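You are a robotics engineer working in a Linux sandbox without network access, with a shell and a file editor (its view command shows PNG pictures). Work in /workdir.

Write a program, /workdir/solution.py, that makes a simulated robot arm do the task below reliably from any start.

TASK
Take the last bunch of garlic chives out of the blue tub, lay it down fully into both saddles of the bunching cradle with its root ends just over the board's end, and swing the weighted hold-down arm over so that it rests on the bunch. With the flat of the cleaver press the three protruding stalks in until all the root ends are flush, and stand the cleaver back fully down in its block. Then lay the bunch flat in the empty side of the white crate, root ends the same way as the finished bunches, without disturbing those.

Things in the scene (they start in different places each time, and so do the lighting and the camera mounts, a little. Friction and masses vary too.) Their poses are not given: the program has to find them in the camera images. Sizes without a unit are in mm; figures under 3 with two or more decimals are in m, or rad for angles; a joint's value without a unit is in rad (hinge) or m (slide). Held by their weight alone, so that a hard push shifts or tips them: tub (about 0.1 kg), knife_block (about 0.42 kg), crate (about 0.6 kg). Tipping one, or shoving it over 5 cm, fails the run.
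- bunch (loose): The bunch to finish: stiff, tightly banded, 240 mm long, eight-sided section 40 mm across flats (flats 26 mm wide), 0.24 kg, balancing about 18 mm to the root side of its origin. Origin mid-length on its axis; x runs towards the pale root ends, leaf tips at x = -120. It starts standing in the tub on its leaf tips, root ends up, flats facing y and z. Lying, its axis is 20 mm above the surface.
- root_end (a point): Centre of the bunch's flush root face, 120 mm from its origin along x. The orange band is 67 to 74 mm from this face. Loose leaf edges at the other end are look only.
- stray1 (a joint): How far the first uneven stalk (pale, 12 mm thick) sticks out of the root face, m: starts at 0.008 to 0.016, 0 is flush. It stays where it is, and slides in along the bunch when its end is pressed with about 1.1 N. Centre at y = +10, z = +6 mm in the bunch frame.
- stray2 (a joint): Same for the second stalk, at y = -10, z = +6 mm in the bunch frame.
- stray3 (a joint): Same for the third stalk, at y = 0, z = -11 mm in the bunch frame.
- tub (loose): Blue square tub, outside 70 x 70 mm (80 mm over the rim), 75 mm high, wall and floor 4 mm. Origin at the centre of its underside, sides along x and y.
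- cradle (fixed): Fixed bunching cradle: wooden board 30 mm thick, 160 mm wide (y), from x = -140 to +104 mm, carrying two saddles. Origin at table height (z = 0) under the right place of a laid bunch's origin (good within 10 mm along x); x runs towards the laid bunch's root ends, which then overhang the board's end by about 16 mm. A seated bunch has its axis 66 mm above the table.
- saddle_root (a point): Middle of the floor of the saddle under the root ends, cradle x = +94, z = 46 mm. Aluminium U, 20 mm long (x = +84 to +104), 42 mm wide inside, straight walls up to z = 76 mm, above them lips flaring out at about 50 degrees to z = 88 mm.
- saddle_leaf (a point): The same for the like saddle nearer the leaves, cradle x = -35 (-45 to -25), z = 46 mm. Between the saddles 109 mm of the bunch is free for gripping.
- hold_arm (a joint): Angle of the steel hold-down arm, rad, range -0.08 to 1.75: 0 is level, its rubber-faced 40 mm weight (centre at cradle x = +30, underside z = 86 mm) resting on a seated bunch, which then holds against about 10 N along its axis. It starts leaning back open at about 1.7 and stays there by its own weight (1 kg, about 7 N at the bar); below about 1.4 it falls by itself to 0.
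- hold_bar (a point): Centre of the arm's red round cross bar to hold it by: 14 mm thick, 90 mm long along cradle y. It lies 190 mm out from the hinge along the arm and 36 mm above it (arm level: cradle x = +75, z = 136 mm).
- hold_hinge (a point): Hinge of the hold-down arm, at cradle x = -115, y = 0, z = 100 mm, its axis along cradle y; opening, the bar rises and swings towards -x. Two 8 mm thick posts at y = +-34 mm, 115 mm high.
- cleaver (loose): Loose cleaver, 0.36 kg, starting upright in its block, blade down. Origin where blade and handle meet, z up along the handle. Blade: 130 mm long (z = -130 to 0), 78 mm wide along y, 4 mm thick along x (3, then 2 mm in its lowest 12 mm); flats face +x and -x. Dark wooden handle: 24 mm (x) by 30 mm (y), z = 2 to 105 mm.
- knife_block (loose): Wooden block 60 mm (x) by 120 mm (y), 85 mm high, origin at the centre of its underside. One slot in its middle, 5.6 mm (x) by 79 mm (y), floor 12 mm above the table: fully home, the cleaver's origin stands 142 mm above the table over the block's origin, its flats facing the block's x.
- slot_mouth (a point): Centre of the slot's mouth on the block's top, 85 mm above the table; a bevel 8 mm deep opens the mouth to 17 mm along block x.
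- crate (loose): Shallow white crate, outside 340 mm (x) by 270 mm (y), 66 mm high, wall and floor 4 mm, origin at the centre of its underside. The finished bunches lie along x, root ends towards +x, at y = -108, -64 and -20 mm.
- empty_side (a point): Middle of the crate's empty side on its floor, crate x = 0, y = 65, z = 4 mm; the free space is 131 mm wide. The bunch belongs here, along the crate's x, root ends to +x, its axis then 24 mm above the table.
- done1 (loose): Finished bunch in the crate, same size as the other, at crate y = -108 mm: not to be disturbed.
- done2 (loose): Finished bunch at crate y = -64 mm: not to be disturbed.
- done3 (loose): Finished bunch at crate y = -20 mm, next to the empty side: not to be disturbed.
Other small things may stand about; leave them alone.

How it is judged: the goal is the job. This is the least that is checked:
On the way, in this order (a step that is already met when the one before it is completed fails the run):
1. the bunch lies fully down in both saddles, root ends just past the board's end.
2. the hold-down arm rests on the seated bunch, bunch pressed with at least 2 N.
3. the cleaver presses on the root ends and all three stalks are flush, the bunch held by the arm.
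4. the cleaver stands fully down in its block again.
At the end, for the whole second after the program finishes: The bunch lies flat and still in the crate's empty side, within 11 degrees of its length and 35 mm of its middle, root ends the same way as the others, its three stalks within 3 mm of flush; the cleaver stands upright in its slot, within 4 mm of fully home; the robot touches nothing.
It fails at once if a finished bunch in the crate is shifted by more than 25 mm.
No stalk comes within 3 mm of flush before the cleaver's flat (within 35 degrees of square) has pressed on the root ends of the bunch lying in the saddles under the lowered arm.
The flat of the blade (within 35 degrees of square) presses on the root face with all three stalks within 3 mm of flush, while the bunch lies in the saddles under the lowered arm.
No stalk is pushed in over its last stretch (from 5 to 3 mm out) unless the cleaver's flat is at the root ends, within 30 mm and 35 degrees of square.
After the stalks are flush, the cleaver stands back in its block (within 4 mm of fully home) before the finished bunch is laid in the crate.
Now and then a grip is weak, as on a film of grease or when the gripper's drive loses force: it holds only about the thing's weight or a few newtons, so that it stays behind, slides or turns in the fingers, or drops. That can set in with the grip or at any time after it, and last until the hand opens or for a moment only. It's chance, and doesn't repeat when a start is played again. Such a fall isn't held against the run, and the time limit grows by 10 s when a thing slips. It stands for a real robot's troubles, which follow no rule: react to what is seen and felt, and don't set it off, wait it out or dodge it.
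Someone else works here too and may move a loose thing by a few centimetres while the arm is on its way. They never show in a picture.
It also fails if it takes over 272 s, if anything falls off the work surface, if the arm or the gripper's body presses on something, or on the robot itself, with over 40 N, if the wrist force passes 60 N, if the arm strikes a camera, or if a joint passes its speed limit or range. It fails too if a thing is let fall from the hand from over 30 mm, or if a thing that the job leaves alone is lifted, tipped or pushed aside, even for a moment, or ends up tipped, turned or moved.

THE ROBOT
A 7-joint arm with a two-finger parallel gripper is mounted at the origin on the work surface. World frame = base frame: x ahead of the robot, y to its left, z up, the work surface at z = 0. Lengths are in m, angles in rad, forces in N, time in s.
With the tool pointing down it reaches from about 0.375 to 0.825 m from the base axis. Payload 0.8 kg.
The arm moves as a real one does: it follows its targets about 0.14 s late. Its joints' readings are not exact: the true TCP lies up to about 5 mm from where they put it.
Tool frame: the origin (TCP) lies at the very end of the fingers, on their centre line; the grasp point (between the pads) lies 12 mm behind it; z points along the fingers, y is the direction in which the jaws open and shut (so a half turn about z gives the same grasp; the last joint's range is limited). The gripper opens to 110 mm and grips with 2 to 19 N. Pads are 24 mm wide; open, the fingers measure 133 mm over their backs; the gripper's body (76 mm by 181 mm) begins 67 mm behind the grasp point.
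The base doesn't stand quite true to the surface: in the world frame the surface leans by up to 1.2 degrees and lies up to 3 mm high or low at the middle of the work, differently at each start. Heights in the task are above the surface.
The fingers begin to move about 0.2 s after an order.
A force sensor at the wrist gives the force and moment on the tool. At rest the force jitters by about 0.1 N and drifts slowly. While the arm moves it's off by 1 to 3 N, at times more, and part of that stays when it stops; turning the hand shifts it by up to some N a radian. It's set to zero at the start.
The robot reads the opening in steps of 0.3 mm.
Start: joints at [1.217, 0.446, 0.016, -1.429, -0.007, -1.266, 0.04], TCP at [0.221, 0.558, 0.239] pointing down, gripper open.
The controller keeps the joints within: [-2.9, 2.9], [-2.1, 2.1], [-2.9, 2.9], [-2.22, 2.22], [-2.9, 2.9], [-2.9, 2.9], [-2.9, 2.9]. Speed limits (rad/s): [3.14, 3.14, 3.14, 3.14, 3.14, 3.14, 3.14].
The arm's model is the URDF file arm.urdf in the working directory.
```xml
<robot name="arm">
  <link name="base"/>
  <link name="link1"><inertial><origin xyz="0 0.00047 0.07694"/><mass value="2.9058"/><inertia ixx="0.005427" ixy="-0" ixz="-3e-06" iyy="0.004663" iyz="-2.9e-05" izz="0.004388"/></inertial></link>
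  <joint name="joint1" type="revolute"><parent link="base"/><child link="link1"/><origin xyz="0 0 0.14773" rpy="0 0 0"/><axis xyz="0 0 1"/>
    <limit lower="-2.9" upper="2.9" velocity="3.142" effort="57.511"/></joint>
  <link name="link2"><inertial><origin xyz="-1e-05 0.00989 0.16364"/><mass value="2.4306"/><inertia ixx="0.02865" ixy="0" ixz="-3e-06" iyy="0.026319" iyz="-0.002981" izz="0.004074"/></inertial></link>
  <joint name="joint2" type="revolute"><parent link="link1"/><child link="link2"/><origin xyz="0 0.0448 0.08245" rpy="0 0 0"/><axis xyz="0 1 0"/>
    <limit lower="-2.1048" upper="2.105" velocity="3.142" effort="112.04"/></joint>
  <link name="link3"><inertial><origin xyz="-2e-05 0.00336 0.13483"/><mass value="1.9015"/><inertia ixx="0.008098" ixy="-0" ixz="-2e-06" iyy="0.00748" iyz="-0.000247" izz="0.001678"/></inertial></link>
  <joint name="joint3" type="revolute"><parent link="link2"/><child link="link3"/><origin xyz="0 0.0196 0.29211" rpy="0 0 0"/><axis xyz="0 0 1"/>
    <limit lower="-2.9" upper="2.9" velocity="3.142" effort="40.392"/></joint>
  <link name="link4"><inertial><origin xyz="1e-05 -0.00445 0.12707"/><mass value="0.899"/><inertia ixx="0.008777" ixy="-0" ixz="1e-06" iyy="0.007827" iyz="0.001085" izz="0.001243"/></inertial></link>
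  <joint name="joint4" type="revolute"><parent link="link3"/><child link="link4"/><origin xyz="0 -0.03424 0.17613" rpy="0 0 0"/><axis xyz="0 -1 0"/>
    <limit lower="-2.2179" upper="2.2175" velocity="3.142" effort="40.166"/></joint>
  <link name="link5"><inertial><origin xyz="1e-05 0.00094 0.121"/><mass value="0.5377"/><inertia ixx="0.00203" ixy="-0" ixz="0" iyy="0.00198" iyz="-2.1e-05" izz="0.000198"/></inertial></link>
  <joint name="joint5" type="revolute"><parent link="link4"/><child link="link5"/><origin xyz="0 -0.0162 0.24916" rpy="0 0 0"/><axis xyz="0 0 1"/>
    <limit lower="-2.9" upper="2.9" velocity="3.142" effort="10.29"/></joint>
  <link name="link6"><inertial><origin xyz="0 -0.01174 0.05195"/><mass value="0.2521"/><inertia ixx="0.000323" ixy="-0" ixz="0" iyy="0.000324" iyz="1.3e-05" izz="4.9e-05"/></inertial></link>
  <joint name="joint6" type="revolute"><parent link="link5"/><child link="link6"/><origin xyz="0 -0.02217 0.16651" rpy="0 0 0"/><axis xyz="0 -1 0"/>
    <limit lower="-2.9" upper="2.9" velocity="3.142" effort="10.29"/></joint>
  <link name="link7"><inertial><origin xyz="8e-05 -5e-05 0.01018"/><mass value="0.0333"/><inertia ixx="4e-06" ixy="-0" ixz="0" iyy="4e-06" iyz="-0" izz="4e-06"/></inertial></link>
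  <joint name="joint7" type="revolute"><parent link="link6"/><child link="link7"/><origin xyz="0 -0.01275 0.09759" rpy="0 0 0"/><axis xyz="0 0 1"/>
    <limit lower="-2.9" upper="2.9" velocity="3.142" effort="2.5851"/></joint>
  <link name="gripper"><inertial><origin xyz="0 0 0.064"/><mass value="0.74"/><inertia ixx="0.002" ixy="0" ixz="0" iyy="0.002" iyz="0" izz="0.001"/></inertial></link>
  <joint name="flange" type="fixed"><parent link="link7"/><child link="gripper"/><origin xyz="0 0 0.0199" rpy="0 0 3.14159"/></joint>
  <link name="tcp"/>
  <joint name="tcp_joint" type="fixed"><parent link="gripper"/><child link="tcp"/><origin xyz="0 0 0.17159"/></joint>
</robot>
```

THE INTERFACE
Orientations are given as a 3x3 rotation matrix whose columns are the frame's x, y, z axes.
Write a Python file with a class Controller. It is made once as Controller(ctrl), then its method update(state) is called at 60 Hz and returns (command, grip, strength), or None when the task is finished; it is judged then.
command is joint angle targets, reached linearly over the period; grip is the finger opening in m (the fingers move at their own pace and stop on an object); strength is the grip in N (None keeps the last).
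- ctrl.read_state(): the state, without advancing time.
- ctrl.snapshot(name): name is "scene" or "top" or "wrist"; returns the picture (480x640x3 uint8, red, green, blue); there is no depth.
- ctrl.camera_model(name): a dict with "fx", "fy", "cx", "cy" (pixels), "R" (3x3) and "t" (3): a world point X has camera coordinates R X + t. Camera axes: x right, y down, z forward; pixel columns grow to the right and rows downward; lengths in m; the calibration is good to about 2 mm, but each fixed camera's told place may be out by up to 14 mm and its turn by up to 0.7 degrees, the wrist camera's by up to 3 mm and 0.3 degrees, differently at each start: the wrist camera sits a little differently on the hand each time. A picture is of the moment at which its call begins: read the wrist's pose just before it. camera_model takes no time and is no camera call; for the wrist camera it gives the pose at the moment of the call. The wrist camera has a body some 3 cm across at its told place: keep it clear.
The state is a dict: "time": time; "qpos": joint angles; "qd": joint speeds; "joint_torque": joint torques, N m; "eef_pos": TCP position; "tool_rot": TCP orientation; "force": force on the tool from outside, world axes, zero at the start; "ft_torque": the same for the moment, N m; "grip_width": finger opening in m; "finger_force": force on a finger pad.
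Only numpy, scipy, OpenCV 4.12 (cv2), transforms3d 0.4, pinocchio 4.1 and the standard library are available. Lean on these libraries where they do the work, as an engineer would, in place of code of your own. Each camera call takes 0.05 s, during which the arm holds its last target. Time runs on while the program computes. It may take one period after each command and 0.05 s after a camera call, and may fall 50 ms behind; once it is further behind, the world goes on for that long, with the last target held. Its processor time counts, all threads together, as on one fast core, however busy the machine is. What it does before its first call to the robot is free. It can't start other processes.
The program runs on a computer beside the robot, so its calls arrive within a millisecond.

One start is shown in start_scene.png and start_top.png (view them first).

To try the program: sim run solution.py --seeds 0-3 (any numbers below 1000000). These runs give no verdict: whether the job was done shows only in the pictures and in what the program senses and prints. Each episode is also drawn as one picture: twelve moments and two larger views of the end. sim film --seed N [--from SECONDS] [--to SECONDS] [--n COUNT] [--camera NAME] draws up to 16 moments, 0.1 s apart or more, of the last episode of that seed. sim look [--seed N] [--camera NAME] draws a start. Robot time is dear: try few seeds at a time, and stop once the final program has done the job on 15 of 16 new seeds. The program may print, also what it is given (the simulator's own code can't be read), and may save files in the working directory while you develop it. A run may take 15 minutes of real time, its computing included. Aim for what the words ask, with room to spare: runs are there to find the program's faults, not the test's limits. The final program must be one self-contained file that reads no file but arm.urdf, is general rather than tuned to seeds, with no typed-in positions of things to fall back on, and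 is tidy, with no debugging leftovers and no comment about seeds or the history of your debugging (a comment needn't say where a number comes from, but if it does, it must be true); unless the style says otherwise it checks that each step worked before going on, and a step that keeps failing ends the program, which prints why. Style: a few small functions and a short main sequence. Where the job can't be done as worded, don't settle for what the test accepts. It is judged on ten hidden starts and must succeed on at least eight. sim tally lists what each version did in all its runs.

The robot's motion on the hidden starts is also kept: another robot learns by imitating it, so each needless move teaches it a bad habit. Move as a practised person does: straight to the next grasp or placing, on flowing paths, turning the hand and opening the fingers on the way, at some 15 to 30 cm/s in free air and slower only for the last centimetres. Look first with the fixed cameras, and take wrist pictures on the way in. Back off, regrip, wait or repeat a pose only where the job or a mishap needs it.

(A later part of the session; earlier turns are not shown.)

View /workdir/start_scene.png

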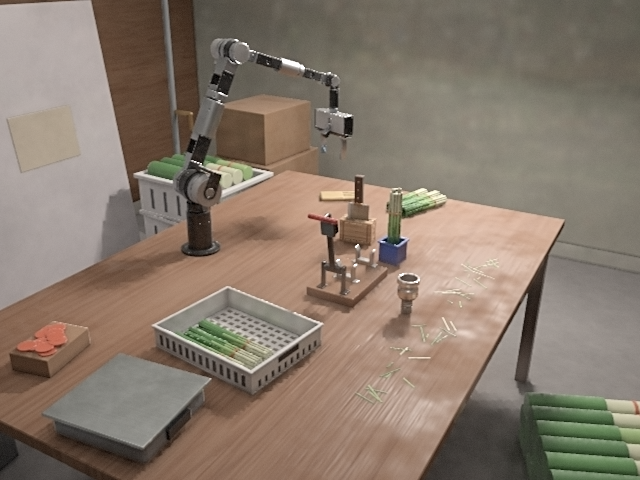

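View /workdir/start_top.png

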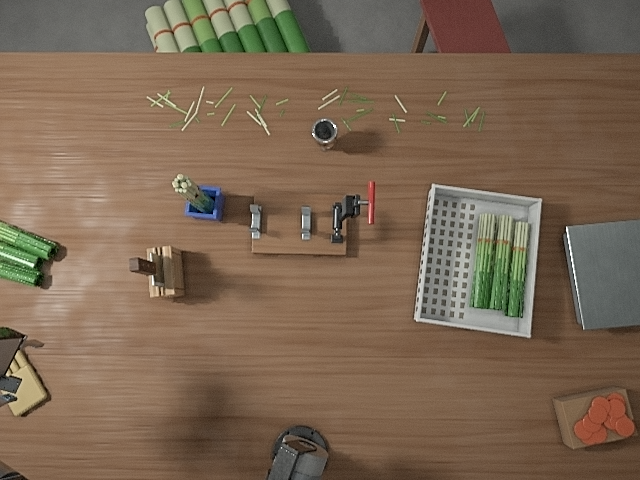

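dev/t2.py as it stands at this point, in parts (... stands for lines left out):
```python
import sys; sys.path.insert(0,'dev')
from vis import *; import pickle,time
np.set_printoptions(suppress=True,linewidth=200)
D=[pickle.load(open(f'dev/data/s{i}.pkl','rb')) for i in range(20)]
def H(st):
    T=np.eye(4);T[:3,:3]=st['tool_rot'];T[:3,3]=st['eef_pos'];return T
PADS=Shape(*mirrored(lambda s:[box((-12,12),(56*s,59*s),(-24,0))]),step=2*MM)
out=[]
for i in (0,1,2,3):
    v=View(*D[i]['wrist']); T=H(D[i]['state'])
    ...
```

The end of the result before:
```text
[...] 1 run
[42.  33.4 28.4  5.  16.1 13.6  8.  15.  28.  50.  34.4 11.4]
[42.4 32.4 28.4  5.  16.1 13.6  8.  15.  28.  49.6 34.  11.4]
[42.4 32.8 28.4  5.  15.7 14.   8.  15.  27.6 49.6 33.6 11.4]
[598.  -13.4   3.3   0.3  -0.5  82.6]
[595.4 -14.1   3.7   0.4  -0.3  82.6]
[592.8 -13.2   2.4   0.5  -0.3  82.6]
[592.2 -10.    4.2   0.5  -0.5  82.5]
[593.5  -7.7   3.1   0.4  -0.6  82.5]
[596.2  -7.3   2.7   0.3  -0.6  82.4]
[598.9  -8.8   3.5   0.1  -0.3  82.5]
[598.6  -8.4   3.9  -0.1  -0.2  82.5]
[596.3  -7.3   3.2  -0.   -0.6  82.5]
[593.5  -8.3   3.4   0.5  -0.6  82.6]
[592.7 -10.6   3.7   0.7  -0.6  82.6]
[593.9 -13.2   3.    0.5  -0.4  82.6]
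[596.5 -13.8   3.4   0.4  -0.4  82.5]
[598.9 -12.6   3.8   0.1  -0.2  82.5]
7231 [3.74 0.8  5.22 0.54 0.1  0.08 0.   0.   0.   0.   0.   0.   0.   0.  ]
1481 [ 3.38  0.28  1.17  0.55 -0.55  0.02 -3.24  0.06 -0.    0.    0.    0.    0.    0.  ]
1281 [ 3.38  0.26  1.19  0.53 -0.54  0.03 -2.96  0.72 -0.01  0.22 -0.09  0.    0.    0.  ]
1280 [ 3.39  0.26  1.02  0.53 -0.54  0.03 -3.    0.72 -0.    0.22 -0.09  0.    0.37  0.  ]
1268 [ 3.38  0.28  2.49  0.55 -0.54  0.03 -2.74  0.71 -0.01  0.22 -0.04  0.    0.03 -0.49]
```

```bash
cd /workdir; cat > solution.py <<'E'
"""Finish a bunch of garlic chives: tub, cradle, hold-down arm, cleaver, crate.

Things are found by colour in the top picture, then tracked by fitting the edges of
box models to wrist pictures. Every motion is a generator that yields one command a period.
"""
import os
from collections import deque
from itertools import product

import cv2
import numpy as np
import pinocchio as pin
from numpy.linalg import inv, norm
from scipy.interpolate import BSpline

cv2.setNumThreads(1)
MM, DT, EYE = 1e-3, 1 / 60, np.eye(4)
FAST, NEAR, TOUCH, TURN = 0.27, 0.09, 0.025, 1.3  # m/s, and rad/s for the hand's turning
OPEN, STRONG = 0.11, 19.0


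class Mishap(Exception):
    """A step did not work."""


# ---------------------------------------------------------------- geometry

def pose(x=0, y=0, z=0, rx=0, ry=0, rz=0):
    T = np.eye(4)
    T[:3, :3], T[:3, 3] = pin.rpy.rpyToMatrix(float(rx), float(ry), float(rz)), (x, y, z)
    return T


def apply(T, points):
    return points @ T[:3, :3].T + T[:3, 3]


def unit(v):
    return v / (norm(v, axis=-1, keepdims=True) + 1e-12)


def angle_between(A, B):
    return norm(pin.log3(A[:3, :3].T @ B[:3, :3]))


def to_coords(T):
    """Hand pose as position, lean from straight down (2) and yaw; these interpolate well."""
    lean = pin.log3(pin.Quaternion.FromTwoVectors(np.array([0, 0, -1.0]), T[:3, 2].copy()).matrix())
    x = pin.exp3(-lean) @ T[:3, 0]
    radial = np.arctan2(T[1, 3], T[0, 3])
    return np.r_[T[:3, 3], lean[:2], radial + (np.arctan2(x[1], x[0]) - radial + np.pi) % (2 * np.pi) - np.pi]


def from_coords(c):
    T = pose(*c[:3], rx=np.pi, rz=c[5])
    T[:3, :3] = pin.exp3(np.r_[c[3:5], 0]) @ T[:3, :3]
    return T


def spline(points):
    k = min(2, len(points) - 1)
    return BSpline(np.r_[[0] * k, np.linspace(0, 1, len(points) - k + 1), [1] * k], np.array(points), k)


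# ---------------------------------------------------------------- models (sizes in mm)

def box(x, y, z, frame=EYE, edges="xyz", round=False, weight=1.0):
    """A part of a shape. `edges`: the directions of its visible edges; a round part has one."""
    lo, hi = np.sort(np.array([x, y, z], float).T * MM, axis=0)
    return frame @ pose(*(lo + hi) / 2), (hi - lo) / 2, edges, round, weight


def both_sides(parts):
    return [*parts(1), *parts(-1)]


class Shape:
    """Boxes, with points sampled along their edges."""

    def __init__(self, *parts, step=5 * MM):
        self.into = np.array([inv(part[0]) for part in parts])
        self.half = np.array([part[1] for part in parts])
        rows = []
        for index, (frame, half, edges, round, weight) in enumerate(parts):
            for a in map("xyz".index, edges):
                b, c, count = (a + 1) % 3, (a + 2) % 3, max(1, int(2 * half[a] / step + 0.5))
                for n, i, j in product(range(count), (-1, 1), (0,) if round else (-1, 1)):
                    p = np.zeros(3)
                    p[[a, b, c]] = half[[a, b, c]] * ((2 * n + 1) / count - 1, i * abs(j), j)
                    rows.append([*apply(frame, p), *frame[:3, a], i * half[b] * round, index,
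                                 weight * min(1, 2 * half[a] / step)])
        rows = np.array(rows).reshape(-1, 9)
        self.points, self.along, self.radius = rows[:, :3], rows[:, 3:6], rows[:, 6]
        self.part, self.weight = rows[:, 7].astype(int), rows[:, 8]

    def hides(self, eye, points, grow):
        """Per box and point: is the box in the line of sight?"""
        start = (self.into @ np.r_[eye, 1])[:, :3, None]
        ray = self.into[:, :3, :3] @ (points - eye).T + 1e-12
        half = self.half[:, :, None] + grow
        a, b = (-half - start) / ray, (half - start) / ray
        near, far = np.minimum(a, b).max(1), np.maximum(a, b).min(1)
        return (near < far) & (near < 1) & (far > 0)

    def outline(self, eye):
        """The edge points seen from `eye`, their directions and weights."""
        points = self.points + self.radius[:, None] * unit(np.cross(self.along, self.points - eye))
        hidden, round = self.hides(eye, points, -0.3 * MM), self.radius != 0
        hidden[self.part[round], round] = False
        seen = ~hidden.any(0)
        return points[seen], self.along[seen], self.weight[seen]

    def distance(self, points):
        local = self.into[:, :3, :3] @ points.T + self.into[:, :3, 3:]
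        return norm(np.maximum(abs(local) - self.half[:, :, None], 0), axis=1).min()


def saddle(middle):
    x = (middle - 10, middle + 10)
    return [box(x, (-21, 21), (30, 46)), box(x, (-42, 42), (30, 33))] + both_sides(lambda s: [
        box(x, (21 * s, 28.4 * s), (30, 76)),
        box(x, (0, 5 * s), (0, 15.7), pose(0, 21 * MM * s, 76 * MM, rx=-0.7 * s))])


def bunch_parts(frame=EYE):
    rings = [box(x, y, z, frame, "yz", weight=2) for x in ((53, 120), (-31, 46))
             for y, z in (((-20, 20), (-10, 10)), ((-10, 10), (-20, 20)))]
    return [box((-120, 120), (-20, 20), (-20, 20), frame, "x", round=True), *rings]


def hand_shape(opening):
    inner = opening / 2 / MM
    return Shape(box((-38, 38), (-91, 91), (-175, -79), edges=""), box((38, 88), (-20, 20), (-185, -156), edges=""),
                 box((-45, 45), (-45, 45), (-330, -175), edges=""),
                 *both_sides(lambda s: [box((-12, 12), (inner * s, (inner + 12) * s), (-79, 0), edges="")]))


PADS = Shape(box((-11, 11), (55, 58), (-27.6, -0.5)), box((-11, 11), (-58, -56), (-27.6, -0.5)), step=2 * MM)
BUNCH = Shape(*bunch_parts())
TUB = Shape(box((-35, 35), (-35, 35), (0, 70)), *both_sides(lambda s: [
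    box((31 * s, 40 * s), (-40, 40), (70, 75), edges="yz"), box((-40, 40), (31 * s, 40 * s), (70, 75), edges="x")]))
CRADLE = Shape(box((-140, 104), (-80, 80), (0, 30), weight=0.6), *saddle(94), *saddle(-35),
               box((-126.4, -103.6), (-25, 25), (88.6, 111.4), edges="y", round=True),
               *both_sides(lambda s: [box((-123, -107), (30 * s, 38 * s), (30, 115)),
                                      box((-130, -100), (28 * s, 50 * s), (30, 34))]))
HOLD_ARM = Shape(box((12, 196), (-7, 7), (-5, 5), edges="x"), box((125, 165), (-20, 20), (-14, 20)),
                 box((183, 197), (-45, 45), (29, 43), edges="y", round=True, weight=2),
                 box((185, 195), (-45, 45), (31, 41), edges="xz", weight=2))
BLOCK = Shape(box((-30, 30), (-60, 60), (0, 77), edges=""), *both_sides(lambda s: [
    box((8.5 * s, 30 * s), (-60, 60), (0, 85)), box((-2.8, 2.8), (39.5 * s, 60 * s), (76, 85))]))
CLEAVER = Shape(box((-2, 2), (-39, 39), (-130, 0)), box((-11.6, 11.6), (-14.6, 14.6), (2, 105), weight=2))
CRATE = Shape(box((-170, 170), (-135, 135), (0, 4), edges="xy", weight=0.4), *both_sides(lambda s: [
    box((166 * s, 173 * s), (-138, 138), (62, 66), edges="y"), box((166 * s, 170 * s), (-135, 135), (4, 62), edges=""),
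    box((-173, 173), (131 * s, 138 * s), (62, 66), edges="x"), box((-170, 170), (131 * s, 135 * s), (4, 62), edges="")]),
    *[part for y in (-108, -64, -20) for part in bunch_parts(pose(0, y * MM, 24 * MM))[:2]], step=12 * MM)

IN_TUB, IN_CRADLE = pose(z=124 * MM, ry=-np.pi / 2), pose(z=66 * MM)
IN_BLOCK, IN_CRATE = pose(z=142 * MM), pose(y=65 * MM, z=24 * MM)
HINGE, BAR = pose(-115 * MM, 0, 100 * MM), np.array([190, 0, 36]) * MM
ARM_OPEN = 1.74
PINCH = pose(z=-13 * MM)  # the middle of the pads, in the tool frame

# How far a thing may be from where it is expected: x, y, z, rx, ry, rz of the plane it slides in.
LOOSE = np.array([25 * MM, 25 * MM, 6 * MM, 0.010, 0.010, 0.10])
FIXED = np.array([3 * MM, 3 * MM, 4 * MM, 0.010, 0.010, 0.01])
STANDING = np.array([5 * MM, 5 * MM, 1 * MM, 0.020, 0.020, 0.001])
SEATED = np.array([8 * MM, 0.5 * MM, 1 * MM, 0.001, 0.005, 0.005])
SLOTTED = np.array([0.5 * MM, 0.5 * MM, 2 * MM, 0.008, 0.015, 0.010])
HINGED = np.array([0.5 * MM, 0.5 * MM, 1 * MM, 0.003, 0.003, 0.03])
HELD = np.array([4 * MM, 4 * MM, 0.3 * MM, 0.010, 0.010, 0.04])


class Thing:
    """Something that rests on a base, free to slide and turn in a plane."""

    def __init__(self, name, shape):
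        self.name, self.shape, self.base = name, shape, None

    def put(self, base, local, play, plane=None):
        plane = pose(*local[:3, 3]) if plane is None else plane
        self.base, self.plane, self.model, self.play = base, plane, inv(plane) @ local, play
        self.shift = np.zeros(6)

    def local(self, shift=None):
        return self.plane @ pose(*(self.shift if shift is None else shift)) @ self.model

    @property
    def pose(self):
        return self.base.pose @ self.local()


class Frame:
    def __init__(self, T=EYE):
        self.pose = T


# ---------------------------------------------------------------- seeing

LOG = np.log(np.arange(256, dtype=np.float32) + 12)
OPPONENT = np.float32([[0.33, 0.34, 0.33], [2.5, -2.5, 0], [0.75, 0.75, -1.5]])


class View:
    """A picture with its camera, in log brightness and two log colour ratios."""

    def __init__(self, image, camera, correction=EYE):
        self.image = image
        self.focal, self.centre = np.array([camera["fx"], camera["fy"]]), np.array([camera["cx"], camera["cy"]])
        self.into = pin.SE3(np.array(camera["R"]), np.array(camera["t"])).homogeneous @ correction
        self.eye = inv(self.into)[:3, 3]
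        self.colour = cv2.GaussianBlur(cv2.transform(cv2.LUT(image, LOG), OPPONENT), (0, 0), 0.9)
        self.blockers, self.maps = [], {}

    def project(self, points):
        q = apply(self.into, points)
        return q[..., :2] / np.maximum(q[..., 2:], MM) * self.focal + self.centre

    def lift(self, pixel, height):
        ray = np.r_[(np.array(pixel) - self.centre) / self.focal, 1] @ self.into[:3, :3]
        return self.eye + ray * (height - self.eye[2]) / ray[2]

    def edges(self, shape, T):
        """The shape's visible edge points at pose T, their normals in the picture and their weights."""
        points, along, weight = shape.outline(apply(inv(T), self.eye))
        world = apply(T, points)
        pixels = self.project(world)
        seen = ((pixels > 4) & (pixels < (635, 475))).all(1)
        for other, B in self.blockers:
            if other is not shape:
                seen &= ~other.hides(apply(inv(B), self.eye), apply(inv(B), world), 1.5 * MM).any(0)
        tangent = self.project(apply(T, points + along * MM)) - pixels
        length = norm(tangent, axis=1) * apply(self.into, world)[:, 2] / (self.focal[0] * MM)
        return points[seen], unit(tangent[seen])[:, ::-1] * (1, -1), (weight * np.minimum(1, 1.5 * length))[seen]

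    def contrast(self, pixels, normals, offsets):
        """The colour step across each edge point, at some offsets along its normal."""
        n = np.float32(normals[:, None])
        at, side = np.float32(pixels[:, None] + n * offsets[:, None]), n[..., ::-1] * np.float32((1.5, -1.5))
        step = sum(i * cv2.remap(self.colour, at + i * n + j * side, None, cv2.INTER_LINEAR,
                                 borderMode=cv2.BORDER_REPLICATE) for i, j in product((-1, 1), repeat=2))
        return norm(step, axis=2) / 2

    def edge_maps(self, scale):
        """Edge strength for eight directions, in a picture `scale` times smaller."""
        if scale not in self.maps:
            small = cv2.resize(self.colour, None, fx=1 / scale, fy=1 / scale, interpolation=cv2.INTER_AREA)
            gx, gy = cv2.Sobel(small, -1, 1, 0, scale=0.25), cv2.Sobel(small, -1, 0, 1, scale=0.25)
            cos, sin = (cv2.transform(g, np.ones((1, 3))) for g in (gx * gx - gy * gy, 2 * gx * gy))
            maps = [cv2.sqrt(np.maximum(0, cv2.addWeighted(cos, np.cos(a), sin, np.sin(a), 0)))
                    for a in np.arange(8) * np.pi / 4]
            self.maps[scale] = np.array([cv2.GaussianBlur(g / (g + 0.2), (3, 3), 0) for g in maps])
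        return self.maps[scale]


def search(view, thing, reach, scale):
    """Best score and shift on a grid over the thing's plane; `reach` is for x, y and the turn."""
    maps, plane = view.edge_maps(scale), thing.base.pose @ thing.plane
    points = view.edges(thing.shape, thing.pose)[0]
    best = (0, thing.shift)
    if len(points) < 20:
        return best
    step = 1.5 * scale * np.median(apply(view.into @ thing.pose, points)[:, 2]) / view.focal[0]
    lever = np.percentile(norm(apply(thing.model, points)[:, :2], axis=1), 80)
    xs, ys, turns = (np.arange(-int(r / s + 0.5), int(r / s + 0.5) + 1) * s
                     for r, s in zip(reach, (step, step, step / lever)))
    grid = np.stack(np.meshgrid(xs, ys), -1).reshape(-1, 2)
    moves = np.float32(grid @ (view.into @ plane)[:3, :2].T)
    for turn in turns:
        shift = thing.shift + (0, 0, 0, 0, 0, turn)
        T = thing.base.pose @ thing.local(shift)
        points, normals, weight = (a[::len(points) // 120 + 1] for a in view.edges(thing.shape, T))
        q = np.float32(apply(view.into @ T, points)).T[:, None] + moves.T[:, :, None]
        col, row = (np.clip((q[i] / q[2] * float(view.focal[i]) + float(view.centre[i] + 0.5)) / scale,
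                            0, maps.shape[2 - i] - 1).astype(int) for i in (0, 1))
        direction = np.round(np.arctan2(normals[:, 1], normals[:, 0]) * 8 / np.pi).astype(int) % 8
        scores = maps[direction, row, col] @ weight / (weight.sum() + 1e-9)
        if scores.max() > best[0]:
            best = scores.max(), shift + np.r_[grid[scores.argmax()], 0, 0, 0, 0]
        points = view.edges(thing.shape, thing.pose)[0] if False else thing.shape.points[:len(points) * 0 + len(thing.shape.points)]
    return best


def refine(view, thing, shift):
    """Gauss-Newton fit of the thing's edges to the picture: its quality (0 to 1) and the shift."""
    plane, expected = thing.base.pose @ thing.plane, thing.shift * (1, 1, 0, 0, 0, 1)
    prior = np.diag(thing.play ** -2.0)
    for turn, reach in enumerate((5, 4, 3, 2, 1.5, 1.5)):
        T = thing.base.pose @ thing.local(shift)
        if turn % 3 == 0:
            points, normals, weight = view.edges(thing.shape, T)
        if len(points) < 20:
            return 0, shift
        pixels, offsets = view.project(apply(T, points)), np.linspace(-2 * reach, 2 * reach, 25)
        c = view.contrast(pixels, normals, offsets)
        before, peak, after = c[:, :-2], c[:, 1:-1], c[:, 2:]
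        score = peak / (peak + 0.25) * np.exp(-0.5 * (offsets[1:-1] / reach) ** 2) * (peak >= before) * (peak > after)
        where = offsets[1:-1] + (before - after) / np.minimum(before - 2 * peak + after, -1e-9) * reach / 12
        error, score = where[np.arange(len(c)), score.argmax(1)], score.max(1)
        slope = np.c_[normals * view.focal, -(normals * (pixels - view.centre)).sum(1)]
        slope = slope / apply(view.into @ T, points)[:, 2:] @ (view.into @ plane)[:3, :3]
        J, step = np.c_[slope, np.cross(apply(inv(plane) @ T, points) - shift[:3], slope)], np.zeros(6)
        for _ in range(3):
            w = 0.25 * weight * score / (1 + (2 * (error - J @ step) / reach) ** 2)
            step = np.linalg.solve(J.T @ (J * w[:, None]) + prior, J.T @ (w * error) + prior @ (expected - shift))
        turned = pin.rpy.matrixToRpy(pin.exp3(step[3:]) @ pose(*shift)[:3, :3])
        shift = np.r_[shift[:3] + step[:3], turned]
    return weight @ score / weight.sum(), shift
E
python3 - <<'E'
s=open('/workdir/solution.py').read()
s=s.replace("""        points = view.edges(thing.shape, thing.pose)[0] if False else thing.shape.points[:len(points) * 0 + len(thing.shape.points)]
""","")
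s=s.replace("""    for turn in turns:
        shift = thing""","""    every = len(points) // 120 + 1
    for turn in turns:
        shift = thing""").replace("a[::len(points) // 120 + 1]","a[::every]")
open('/workdir/solution.py','w').write(s)
E
cat > dev/t5.py <<'E'
import sys; sys.path.insert(0,'.')
from solution import *; import pickle
D=[pickle.load(open(f'dev/data/s{i}.pkl','rb')) for i in range(20)]
out=[]
for d in D[:20:2]+[D[17],D[13]]:
    v=View(*d['top']); L,rg,yb=v.colour.transpose(2,0,1)
    m=np.median(v.colour[::8,::8].reshape(-1,3),axis=0); print(m.round(2))
    im=v.image[:,:,::-1]//3
    im[yb<-.3]=(255,0,0); im[(rg>1.5)]=(0,0,255); im[(L<m[0]-.45)&(rg>.3)&(rg<1.5)]=(0,255,255); im[(abs(rg)<.25)&(abs(yb)<.2)&(L>m[0])]=(255,255,255); im[(rg<-.3)&(yb>0)]=(0,255,0)
    out.append(im)
cv2.imwrite('m.png',np.vstack([np.hstack(out[i*3:i*3+3]) for i in range(4)]))
E
python3 dev/t5.py
```

View /workdir/m.png

```text
[4.73 0.52 0.52]
[4.72 0.52 0.5 ]
[4.71 0.48 0.48]
[4.72 0.52 0.49]
[4.72 0.5  0.54]
[4.73 0.51 0.47]
[4.72 0.5  0.52]
[4.7  0.56 0.51]
[4.72 0.51 0.49]
[4.7  0.39 0.49]
[4.72 0.47 0.47]
[4.7  0.45 0.5 ]
```

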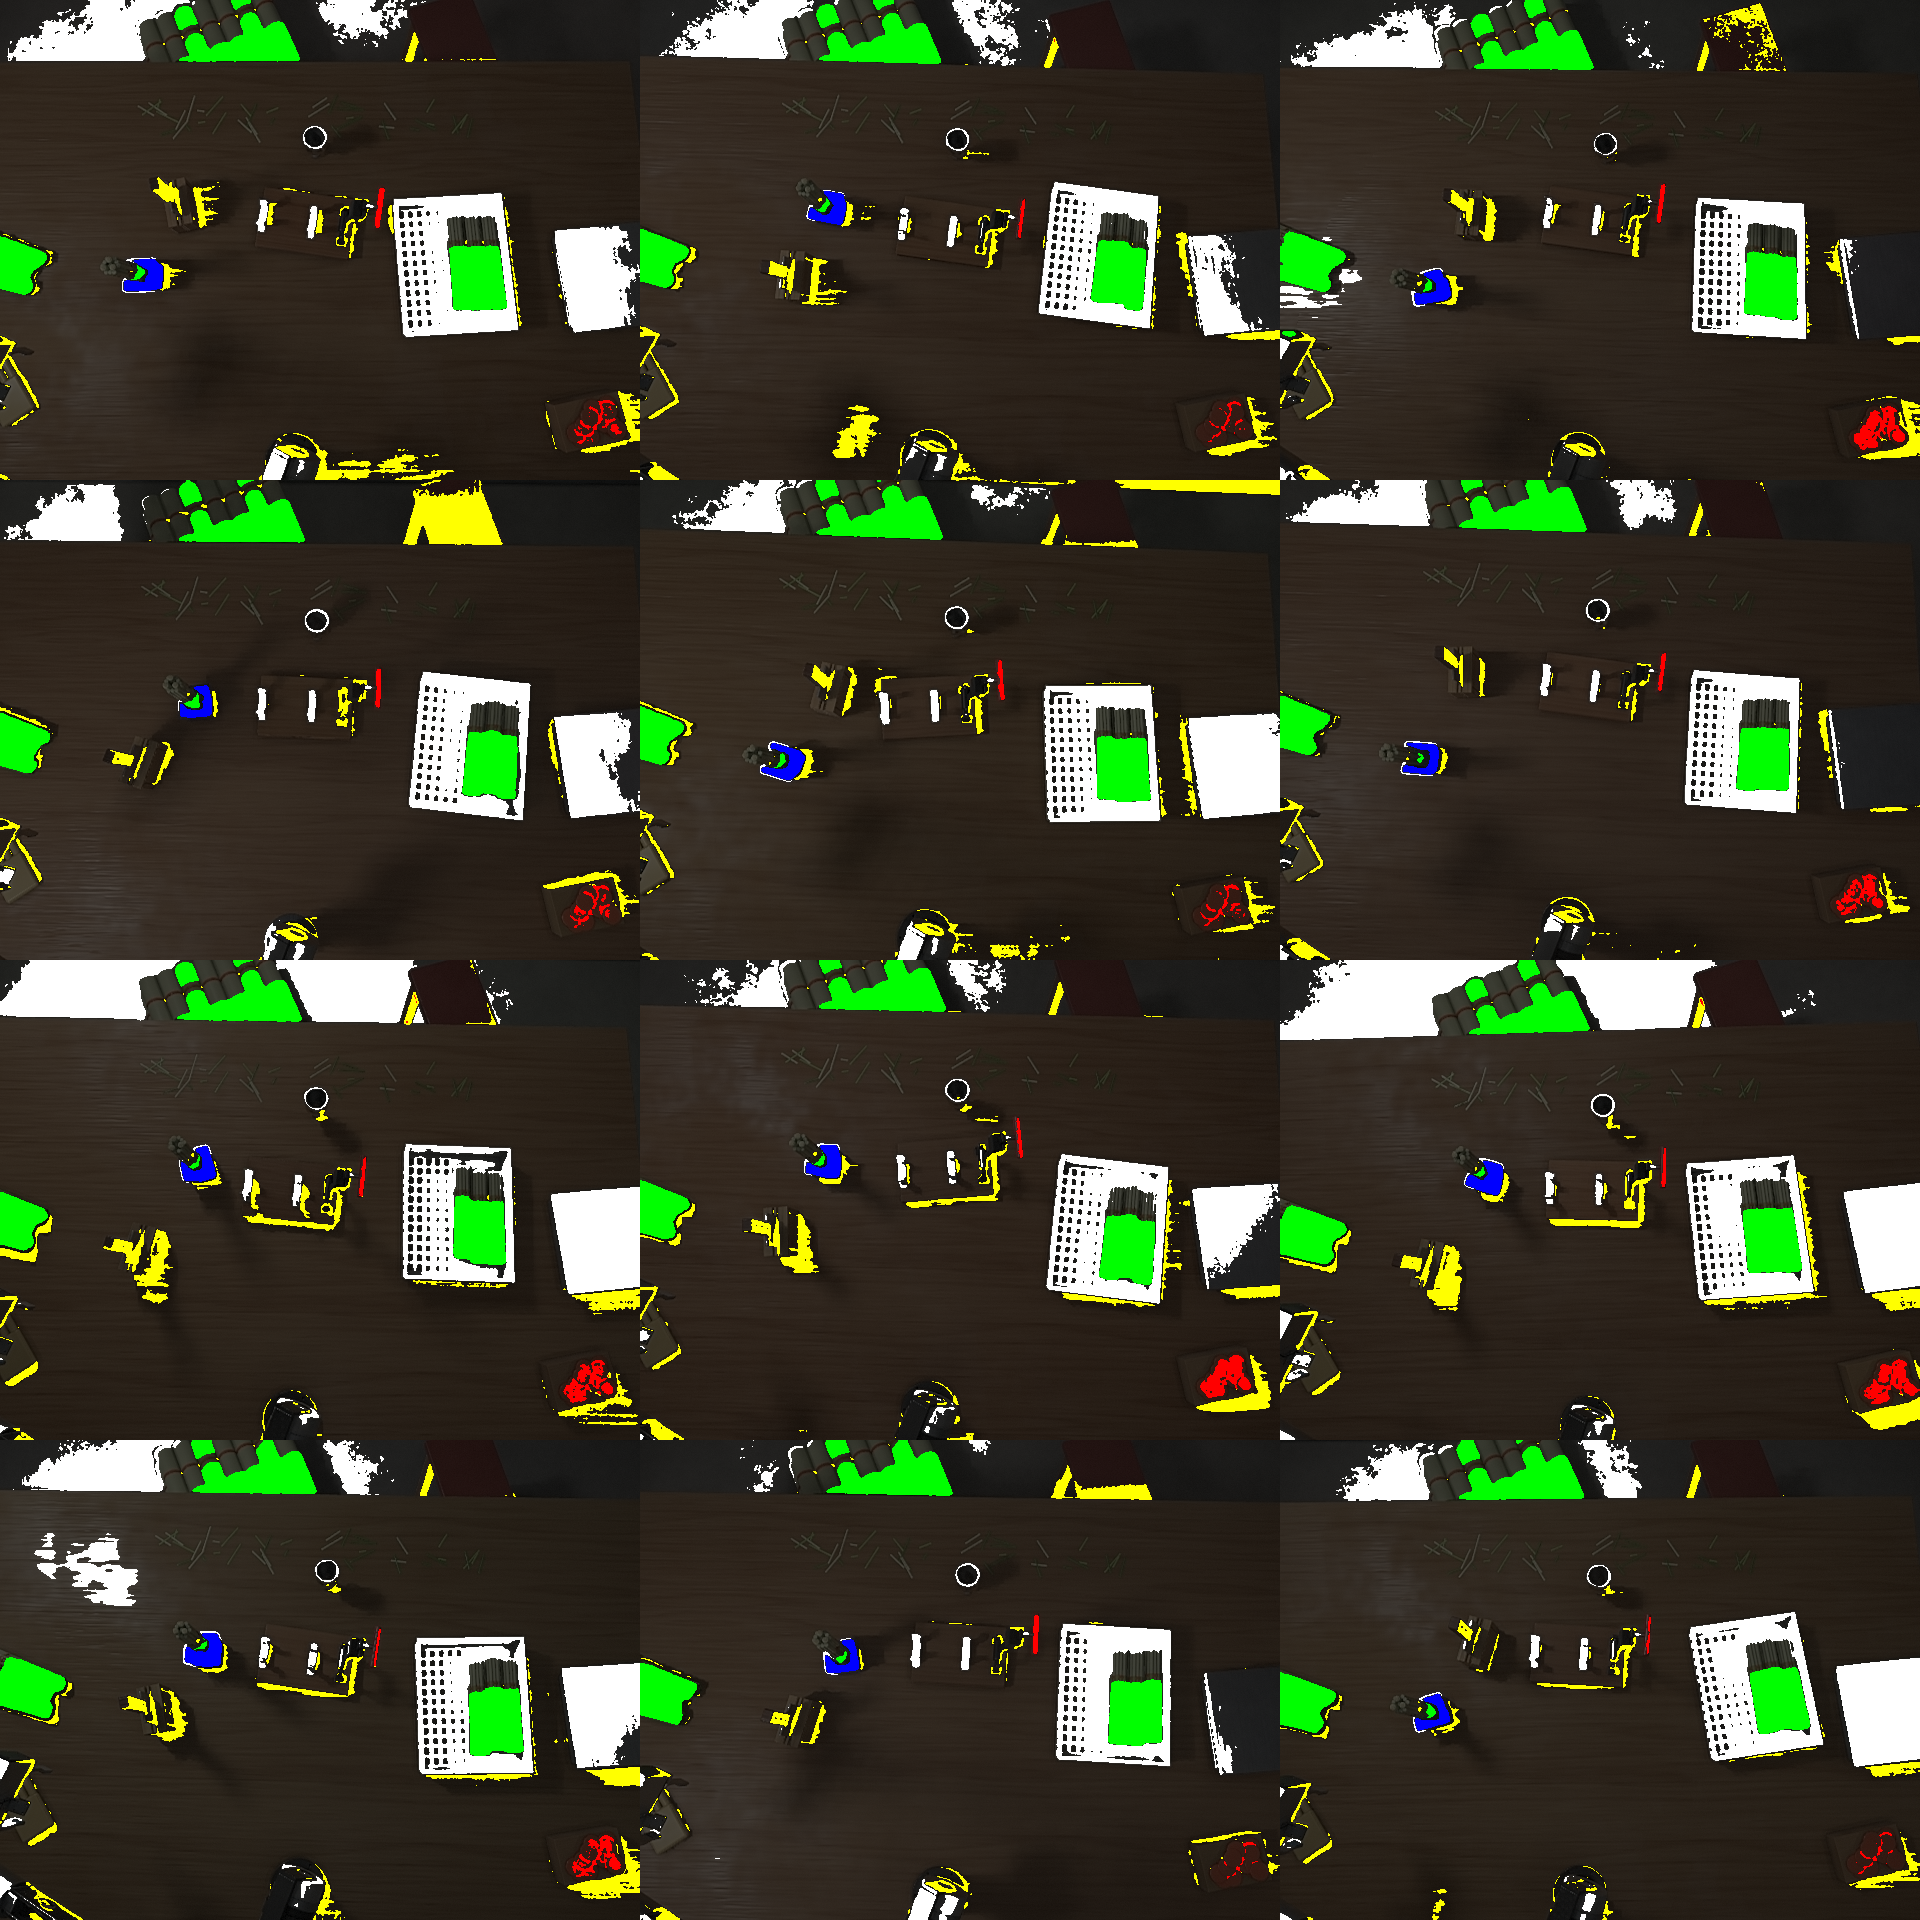

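```bash
cd /workdir; python3 - <<'E'
s=open('/workdir/solution.py').read()
s=s.replace("""        self.into = np.array([inv(part[0]) for part in parts])
""","""        self.parts, self.into = parts, np.array([inv(part[0]) for part in parts])
""")
s=s.replace("""    def hides(self""","""    def carrying(self, other, T):
        return Shape(*self.parts, *[(T @ part[0], *part[1:]) for part in other.parts], step=8 * MM)

    def hides(self""")
s+='''

def blobs(view, mask, height, area):
    """Centres, at the given height, of the mask's patches that lie within reach, largest first."""
    _, _, stats, centres = cv2.connectedComponentsWithStats(np.uint8(mask))
    found = [view.lift(centres[i], height) for i in np.argsort(-stats[:, 4]) if i and stats[i, 4] > area]
    return [p for p in found if 0.3 < norm(p[:2]) < 0.8]


def find(view, name, shape, spots, mark, reach, turn):
    """Pose on the table of the shape whose point `mark` lies near one of the spots."""
    probe, fits = Thing(name, shape), []
    for spot, yaw in product(spots, np.arange(0, turn, np.pi / 4)):
        plane = pose(*spot[:2], rz=yaw)
        probe.put(Frame(), plane @ pose(-mark[0], -mark[1]), LOOSE * (1, 1, 0.1, 0.1, 0.1, 1), plane)
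        quality, shift = refine(view, probe, search(view, probe, (reach, reach, np.pi / 8), 2)[1])
        fits.append((quality, probe.local(shift)))
    if not fits:
        raise Mishap(f"the {name} is not in the top picture")
    print(name,len(spots),np.sort([f[0] for f in fits])[::-1][:10].round(2))
    return max(fits, key=lambda fit: fit[0])[1]


def survey(view):
    """Poses of the tub, cradle, block and crate from the top picture."""
    light, red, yellow = view.colour.transpose(2, 0, 1)
    opened = HINGE @ pose(ry=-ARM_OPEN)
    bar = apply(opened, BAR)
    tub = find(view, "tub", TUB.carrying(BUNCH, IN_TUB), blobs(view, yellow < -0.25, 0.05, 100)[:1],
               (0, 0), 0.025, np.pi / 2)
    cradle = find(view, "cradle", CRADLE.carrying(HOLD_ARM, opened),
                  blobs(view, (red > 1.0) & (red > 1.6 * yellow), bar[2], 40)[:1], bar, 0.012, 2 * np.pi)
    crate = find(view, "crate", CRATE, blobs(view, red < -0.3, 0.04, 1500)[:1], (-0.035, -0.064), 0.025, 2 * np.pi)
    spots = [p for p in blobs(view, (light < np.median(light[::8, ::8]) - 0.45) & (red > 0.3), 0.18, 30)
             if min(norm(p[:2] - T[:2, 3]) / r for T, r in ((tub, 0.08), (cradle, 0.17), (crate, 0.24))) > 1]
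    block = find(view, "knife block", BLOCK.carrying(CLEAVER, IN_BLOCK), spots[:4], (0, 0), 0.04, np.pi)
    return tub, cradle, block, crate
'''
open('/workdir/solution.py','w').write(s)
E
cat > dev/dr.py <<'E'
import numpy as np,cv2,pinocchio as pin
def apply(T,p): return p@T[:3,:3].T+T[:3,3]
def draw(v,items,z=2,crop=None):
    im=cv2.resize(v.image[:,:,::-1],None,fx=z,fy=z,interpolation=cv2.INTER_CUBIC)
    for sh,T in items:
        p,n,w=v.edges(sh,T)
        for u,m in zip(v.project(apply(T,p)),n):
            c=(u+.5)*z-.5; t=np.array([-m[1],m[0]])*z*.8
            cv2.line(im,tuple(((c-t)*16).astype(int)),tuple(((c+t)*16).astype(int)),(255,255,0),1,cv2.LINE_AA,4)
    return im if crop is None else im[crop[1]*z:(crop[1]+crop[3])*z,crop[0]*z:(crop[0]+crop[2])*z]
def show(T): return np.r_[T[:3,3]*1000,np.degrees(pin.rpy.matrixToRpy(T[:3,:3]))].round(1)
E
cat > dev/t6.py <<'E'
import sys; sys.path[:0]=['.','dev']
from solution import *; from dr import draw,show; import pickle,time
np.set_printoptions(suppress=True,linewidth=200)
D=[pickle.load(open(f'dev/data/s{i}.pkl','rb')) for i in range(20)]
out=[];R=[]
for d in D:
    t=time.time(); v=View(*d['top']); r=survey(v); t=time.time()-t
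    R.append(np.concatenate([show(T)[[0,1,5]] for T in r]+[show(inv(r[1])@r[k])[[0,1]] for k in (0,2,3)]+[[t]]))
    out.append(draw(v,list(zip((TUB,CRADLE,BLOCK,CRATE),r)),1,(70,130,490,230)))
print(np.array(R).round(1))
cv2.imwrite('m.png',np.vstack([np.hstack(out[i*4:i*4+4]) for i in range(5)]))
E
OMP_NUM_THREADS=1 python3 dev/t6.py
```

View /workdir/m.png

```text
tub 1 [0.52 0.35]
cradle 1 [0.2  0.18 0.18 0.15 0.15 0.15 0.14 0.12]
crate 1 [0.48 0.27 0.27 0.25 0.23 0.21 0.21 0.2 ]
knife block 4 [0.37 0.34 0.32 0.31 0.29 0.27 0.26 0.25 0.24 0.24]
tub 1 [0.47 0.39]
cradle 1 [0.2  0.19 0.19 0.18 0.16 0.16 0.13 0.12]
crate 1 [0.53 0.28 0.28 0.27 0.24 0.22 0.2  0.2 ]
knife block 4 [0.32 0.29 0.29 0.28 0.26 0.22 0.22 0.22 0.22 0.2 ]
tub 1 [0.49 0.39]
cradle 1 [0.2  0.16 0.16 0.15 0.15 0.12 0.12 0.11]
crate 1 [0.49 0.3  0.3  0.28 0.23 0.23 0.23 0.22]
knife block 4 [0.55 0.43 0.38 0.36 0.34 0.33 0.3  0.3  0.29 0.28]
tub 1 [0.52 0.42]
cradle 1 [0.22 0.17 0.17 0.16 0.16 0.14 0.13 0.1 ]
crate 1 [0.47 0.29 0.29 0.27 0.23 0.21 0.21 0.21]
knife block 4 [0.51 0.38 0.36 0.31 0.29 0.27 0.27 0.26 0.26 0.26]
tub 1 [0.48 0.41]
cradle 1 [0.21 0.21 0.18 0.17 0.16 0.15 0.13 0.11]
crate 1 [0.47 0.26 0.24 0.24 0.23 0.22 0.22 0.2 ]
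knife block 4 [0.52 0.38 0.38 0.35 0.35 0.3  0.3  0.3  0.28 0.27]
tub 1 [0.52 0.51]
cradle 1 [0.22 0.2  0.19 0.18 0.15 0.14 0.13 0.11]
crate 1 [0.53 0.27 0.27 0.25 0.24 0.23 0.22 0.2 ]
knife block 4 [0.51 0.39 0.37 0.31 0.3  0.3  0.28 0.28 0.28 0.27]
tub 1 [0.38 0.32]
cradle 1 [0.23 0.2  0.16 0.16 0.16 0.16 0.11 0.1 ]
crate 1 [0.44 0.26 0.25 0.25 0.24 0.2  0.2  0.19]
knife block 4 [0.5  0.43 0.35 0.33 0.31 0.31 0.27 0.27 0.21 0.2 ]
tub 1 [0.48 0.43]
cradle 1 [0.19 0.18 0.18 0.17 0.17 0.15 0.12 0.11]
crate 1 [0.48 0.32 0.27 0.24 0.24 0.23 0.21 0.2 ]
knife block 4 [0.4  0.37 0.36 0.35 0.35 0.34 0.33 0.31 0.26 0.26]
tub 1 [0.53 0.51]
cradle 1 [0.2  0.19 0.19 0.16 0.16 0.13 0.12 0.12]
crate 1 [0.53 0.31 0.27 0.26 0.26 0.25 0.2  0.2 ]
knife block 4 [0.53 0.41 0.4  0.35 0.34 0.34 0.32 0.31 0.3  0.29]
tub 1 [0.51 0.5 ]
cradle 1 [0.2  0.19 0.18 0.18 0.15 0.14 0.12 0.1 ]
crate 1 [0.52 0.29 0.27 0.27 0.25 0.23 0.21 0.21]
knife block 4 [0.41 0.4  0.35 0.32 0.32 0.32 0.29 0.26 0.24 0.23]
tub 1 [0.48 0.32]
cradle 1 [0.22 0.2  0.18 0.17 0.14 0.13 0.12 0.11]
crate 1 [0.47 0.27 0.27 0.25 0.23 0.22 0.2  0.19]
knife block 4 [0.33 0.29 0.27 0.26 0.25 0.25 0.24 0.23 0.23 0.23]
tub 1 [0.47 0.42]
cradle 1 [0.22 0.19 0.19 0.18 0.16 0.15 0.12 0.12]
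crate 1 [0.54 0.29 0.28 0.28 0.26 0.26 0.22 0.22]
knife block 4 [0.4  0.36 0.35 0.34 0.31 0.29 0.28 0.27 0.25 0.25]
tub 1 [0.5  0.44]
cradle 1 [0.2  0.17 0.17 0.16 0.14 0.14 0.14 0.11]
crate 1 [0.5  0.31 0.25 0.24 0.24 0.23 0.22 0.22]
knife block 4 [0.4  0.37 0.33 0.32 0.28 0.27 0.26 0.26 0.25 0.23]
tub 1 [0.45 0.41]
cradle 1 [0.2  0.17 0.16 0.16 0.15 0.13 0.12 0.11]
crate 1 [0.51 0.3  0.27 0.22 0.21 0.2  0.2  0.19]
knife block 4 [0.36 0.34 0.33 0.28 0.27 0.26 0.24 0.24 0.22 0.21]
tub 1 [0.49 0.43]
cradle 1 [0.21 0.2  0.18 0.17 0.15 0.14 0.13 0.13]
crate 1 [0.49 0.27 0.26 0.26 0.24 0.23 0.22 0.21]
knife block 4 [0.32 0.29 0.29 0.27 0.26 0.25 0.24 0.24 0.23 0.23]
tub 1 [0.49 0.37]
cradle 1 [0.22 0.18 0.18 0.16 0.16 0.16 0.13 0.11]
crate 1 [0.5  0.27 0.26 0.25 0.23 0.21 0.19 0.19]
knife block 4 [0.46 0.36 0.35 0.34 0.32 0.32 0.28 0.26 0.24 0.23]
tub 1 [0.48 0.48]
cradle 1 [0.23 0.19 0.19 0.17 0.17 0.17 0.15 0.12]
crate 1 [0.48 0.31 0.26 0.26 0.25 0.25 0.22 0.19]
knife block 4 [0.35 0.33 0.33 0.31 0.31 0.31 0.28 0.27 0.26 0.22]
tub 1 [0.38 0.35]
cradle 1 [0.19 0.19 0.15 0.15 0.14 0.14 0.12 0.1 ]
crate 1 [0.47 0.24 0.24 0.23 0.22 0.21 0.19 0.19]
knife block 4 [0.42 0.34 0.26 0.22 0.2  0.2  0.19 0.19 0.19 0.19]
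tub 1 [0.45 0.41]
cradle 1 [0.2  0.19 0.19 0.17 0.15 0.14 0.14 0.12]
crate 1 [0.49 0.26 0.25 0.25 0.25 0.24 0.22 0.2 ]
knife block 4 [0.33 0.28 0.27 0.26 0.26 0.25 0.24 0.23 0.23 0.22]
tub 1 [0.44 0.32]
cradle 1 [0.2  0.18 0.18 0.17 0.15 0.14 0.13 0.1 ]
crate 1 [0.48 0.31 0.27 0.25 0.23 0.23 0.21 0.2 ]
knife block 4 [0.49 0.37 0.36 0.34 0.29 0.29 0.28 0.26 0.26 0.25]
[[  468.7   381.1    -0.1   125.   -800.9   -91.2   649.1   286.5   125.8   488.3  -412.9     2.6 -1189.    318.7 -1098.1   501.   -395.5   355.      0.5]
 [  582.1   304.4     0.9   109.2  -784.7   -94.6   421.4   680.4    85.9   493.6  -406.3    -5.6 -1123.6   383.9 -1485.5   193.4  -408.1   352.8     0.5]
 [  638.7   283.3    -8.3   126.7  -801.7   -95.1   457.8   358.1    87.5   525.4  -438.3    -7.  -1125.9   414.4 -1184.4   227.6  -397.2   365.2     0.5]
 [  425.7   360.2     7.7   113.5  -813.9   -95.5   595.1   261.8    88.1   493.1  -450.2    -8.3 -1198.6   198.2 -1116.9   376.2  -398.4   343.      0.5]
 [  421.3   387.      8.1    56.7  -782.6  -114.2   611.5   293.2    86.9   476.5  -433.3    -3.  -1216.2  -147.5 -1208.8    64.5  -490.8   239.5     0.5]
 [  427.5   364.    -16.9   102.   -791.2  -101.8   642.9   278.8    87.5   505.9  -441.3     5.5 -1197.2    83.3 -1157.8   311.6  -424.9   324.2     0.5]
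 [  587.7   249.3     2.8   133.   -819.4   -92.7   434.2   377.2    75.    491.1  -460.6    -6.4 -1089.    403.8 -1209.5   244.4  -375.4   340.8     0.5]
 [  610.2   262.9     8.    108.   -794.5  -101.8   590.1  -122.2    50.6   492.   -440.9     2.3 -1137.7   275.5  -756.6   334.6  -424.6   303.6     0.5]
 [  428.7   360.8   -14.2    92.7  -811.7  -102.4   618.5   255.5    79.2   470.7  -452.3     1.6 -1217.3    77.3 -1155.    285.2  -431.9   292.4     0.5]
 [  629.1   279.6   -16.6   119.5  -798.2   -97.9   465.9   377.9    58.5   527.6  -414.2     7.1 -1137.3   357.5 -1212.5   182.4  -436.2   351.9     0.5]
 [  411.5   387.1    -3.7    91.9  -803.4  -104.5   637.8   282.9   124.    476.   -444.5    -3.1 -1232.6    11.2 -1188.4   256.4  -443.7   282.      0.5]
 [  435.7   341.8    10.3   109.1  -806.6   -92.1   500.   -130.6    83.6   481.8  -450.8     6.5 -1159.8   283.4  -690.1   365.4  -369.5   359.1     0.5]
 [  634.8   257.9    13.5   110.5  -786.4   -96.    415.6   387.6    61.9   514.   -420.3    -2.2 -1093.5   412.  -1199.5   180.4  -406.3   362.9     0.5]
 [  474.4   389.2     6.1   122.5  -800.5   -97.    612.6  -117.4    50.4   533.5  -453.9     7.9 -1223.9   203.4  -738.1   402.7  -394.4   365.3     0.5]
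 [  612.    301.6    -0.3   308.6  -515.1    19.7   574.4  -108.9    89.2   460.3  -443.9    -5.7   560.7   666.7   387.    293.    166.7    15.9     0.5]
 [  408.    391.9    -2.1   131.9  -799.2   -91.6   639.8   295.8    91.8   506.9  -429.3    -4.3 -1198.5   242.1 -1109.    476.5  -380.4   364.3     0.5]
 [  623.5   248.9   -14.5   113.3  -823.6   -94.1   527.1  -127.7    80.4   473.8  -430.      3.1 -1105.9   433.   -723.5   363.4  -418.1   331.7     0.5]
 [  578.4   267.6     4.    107.8  -787.5   -93.3   411.    377.8    67.1   492.5  -427.3    -2.5 -1080.1   409.8 -1180.6   236.5  -381.5   363.5     0.5]
 [  599.4   263.9     2.2   315.1  -514.3    19.3   518.4   -66.1    -1.8   470.2  -431.4     1.3   525.9   640.3   340.1   355.6   173.8    26.9     0.5]
 [  642.7   310.8    -6.7   138.8  -789.5   -94.    448.4   399.2    87.6   504.4  -414.6    -1.9 -1133.1   425.  -1207.6   224.9  -399.8   338.2     0.5]]
```

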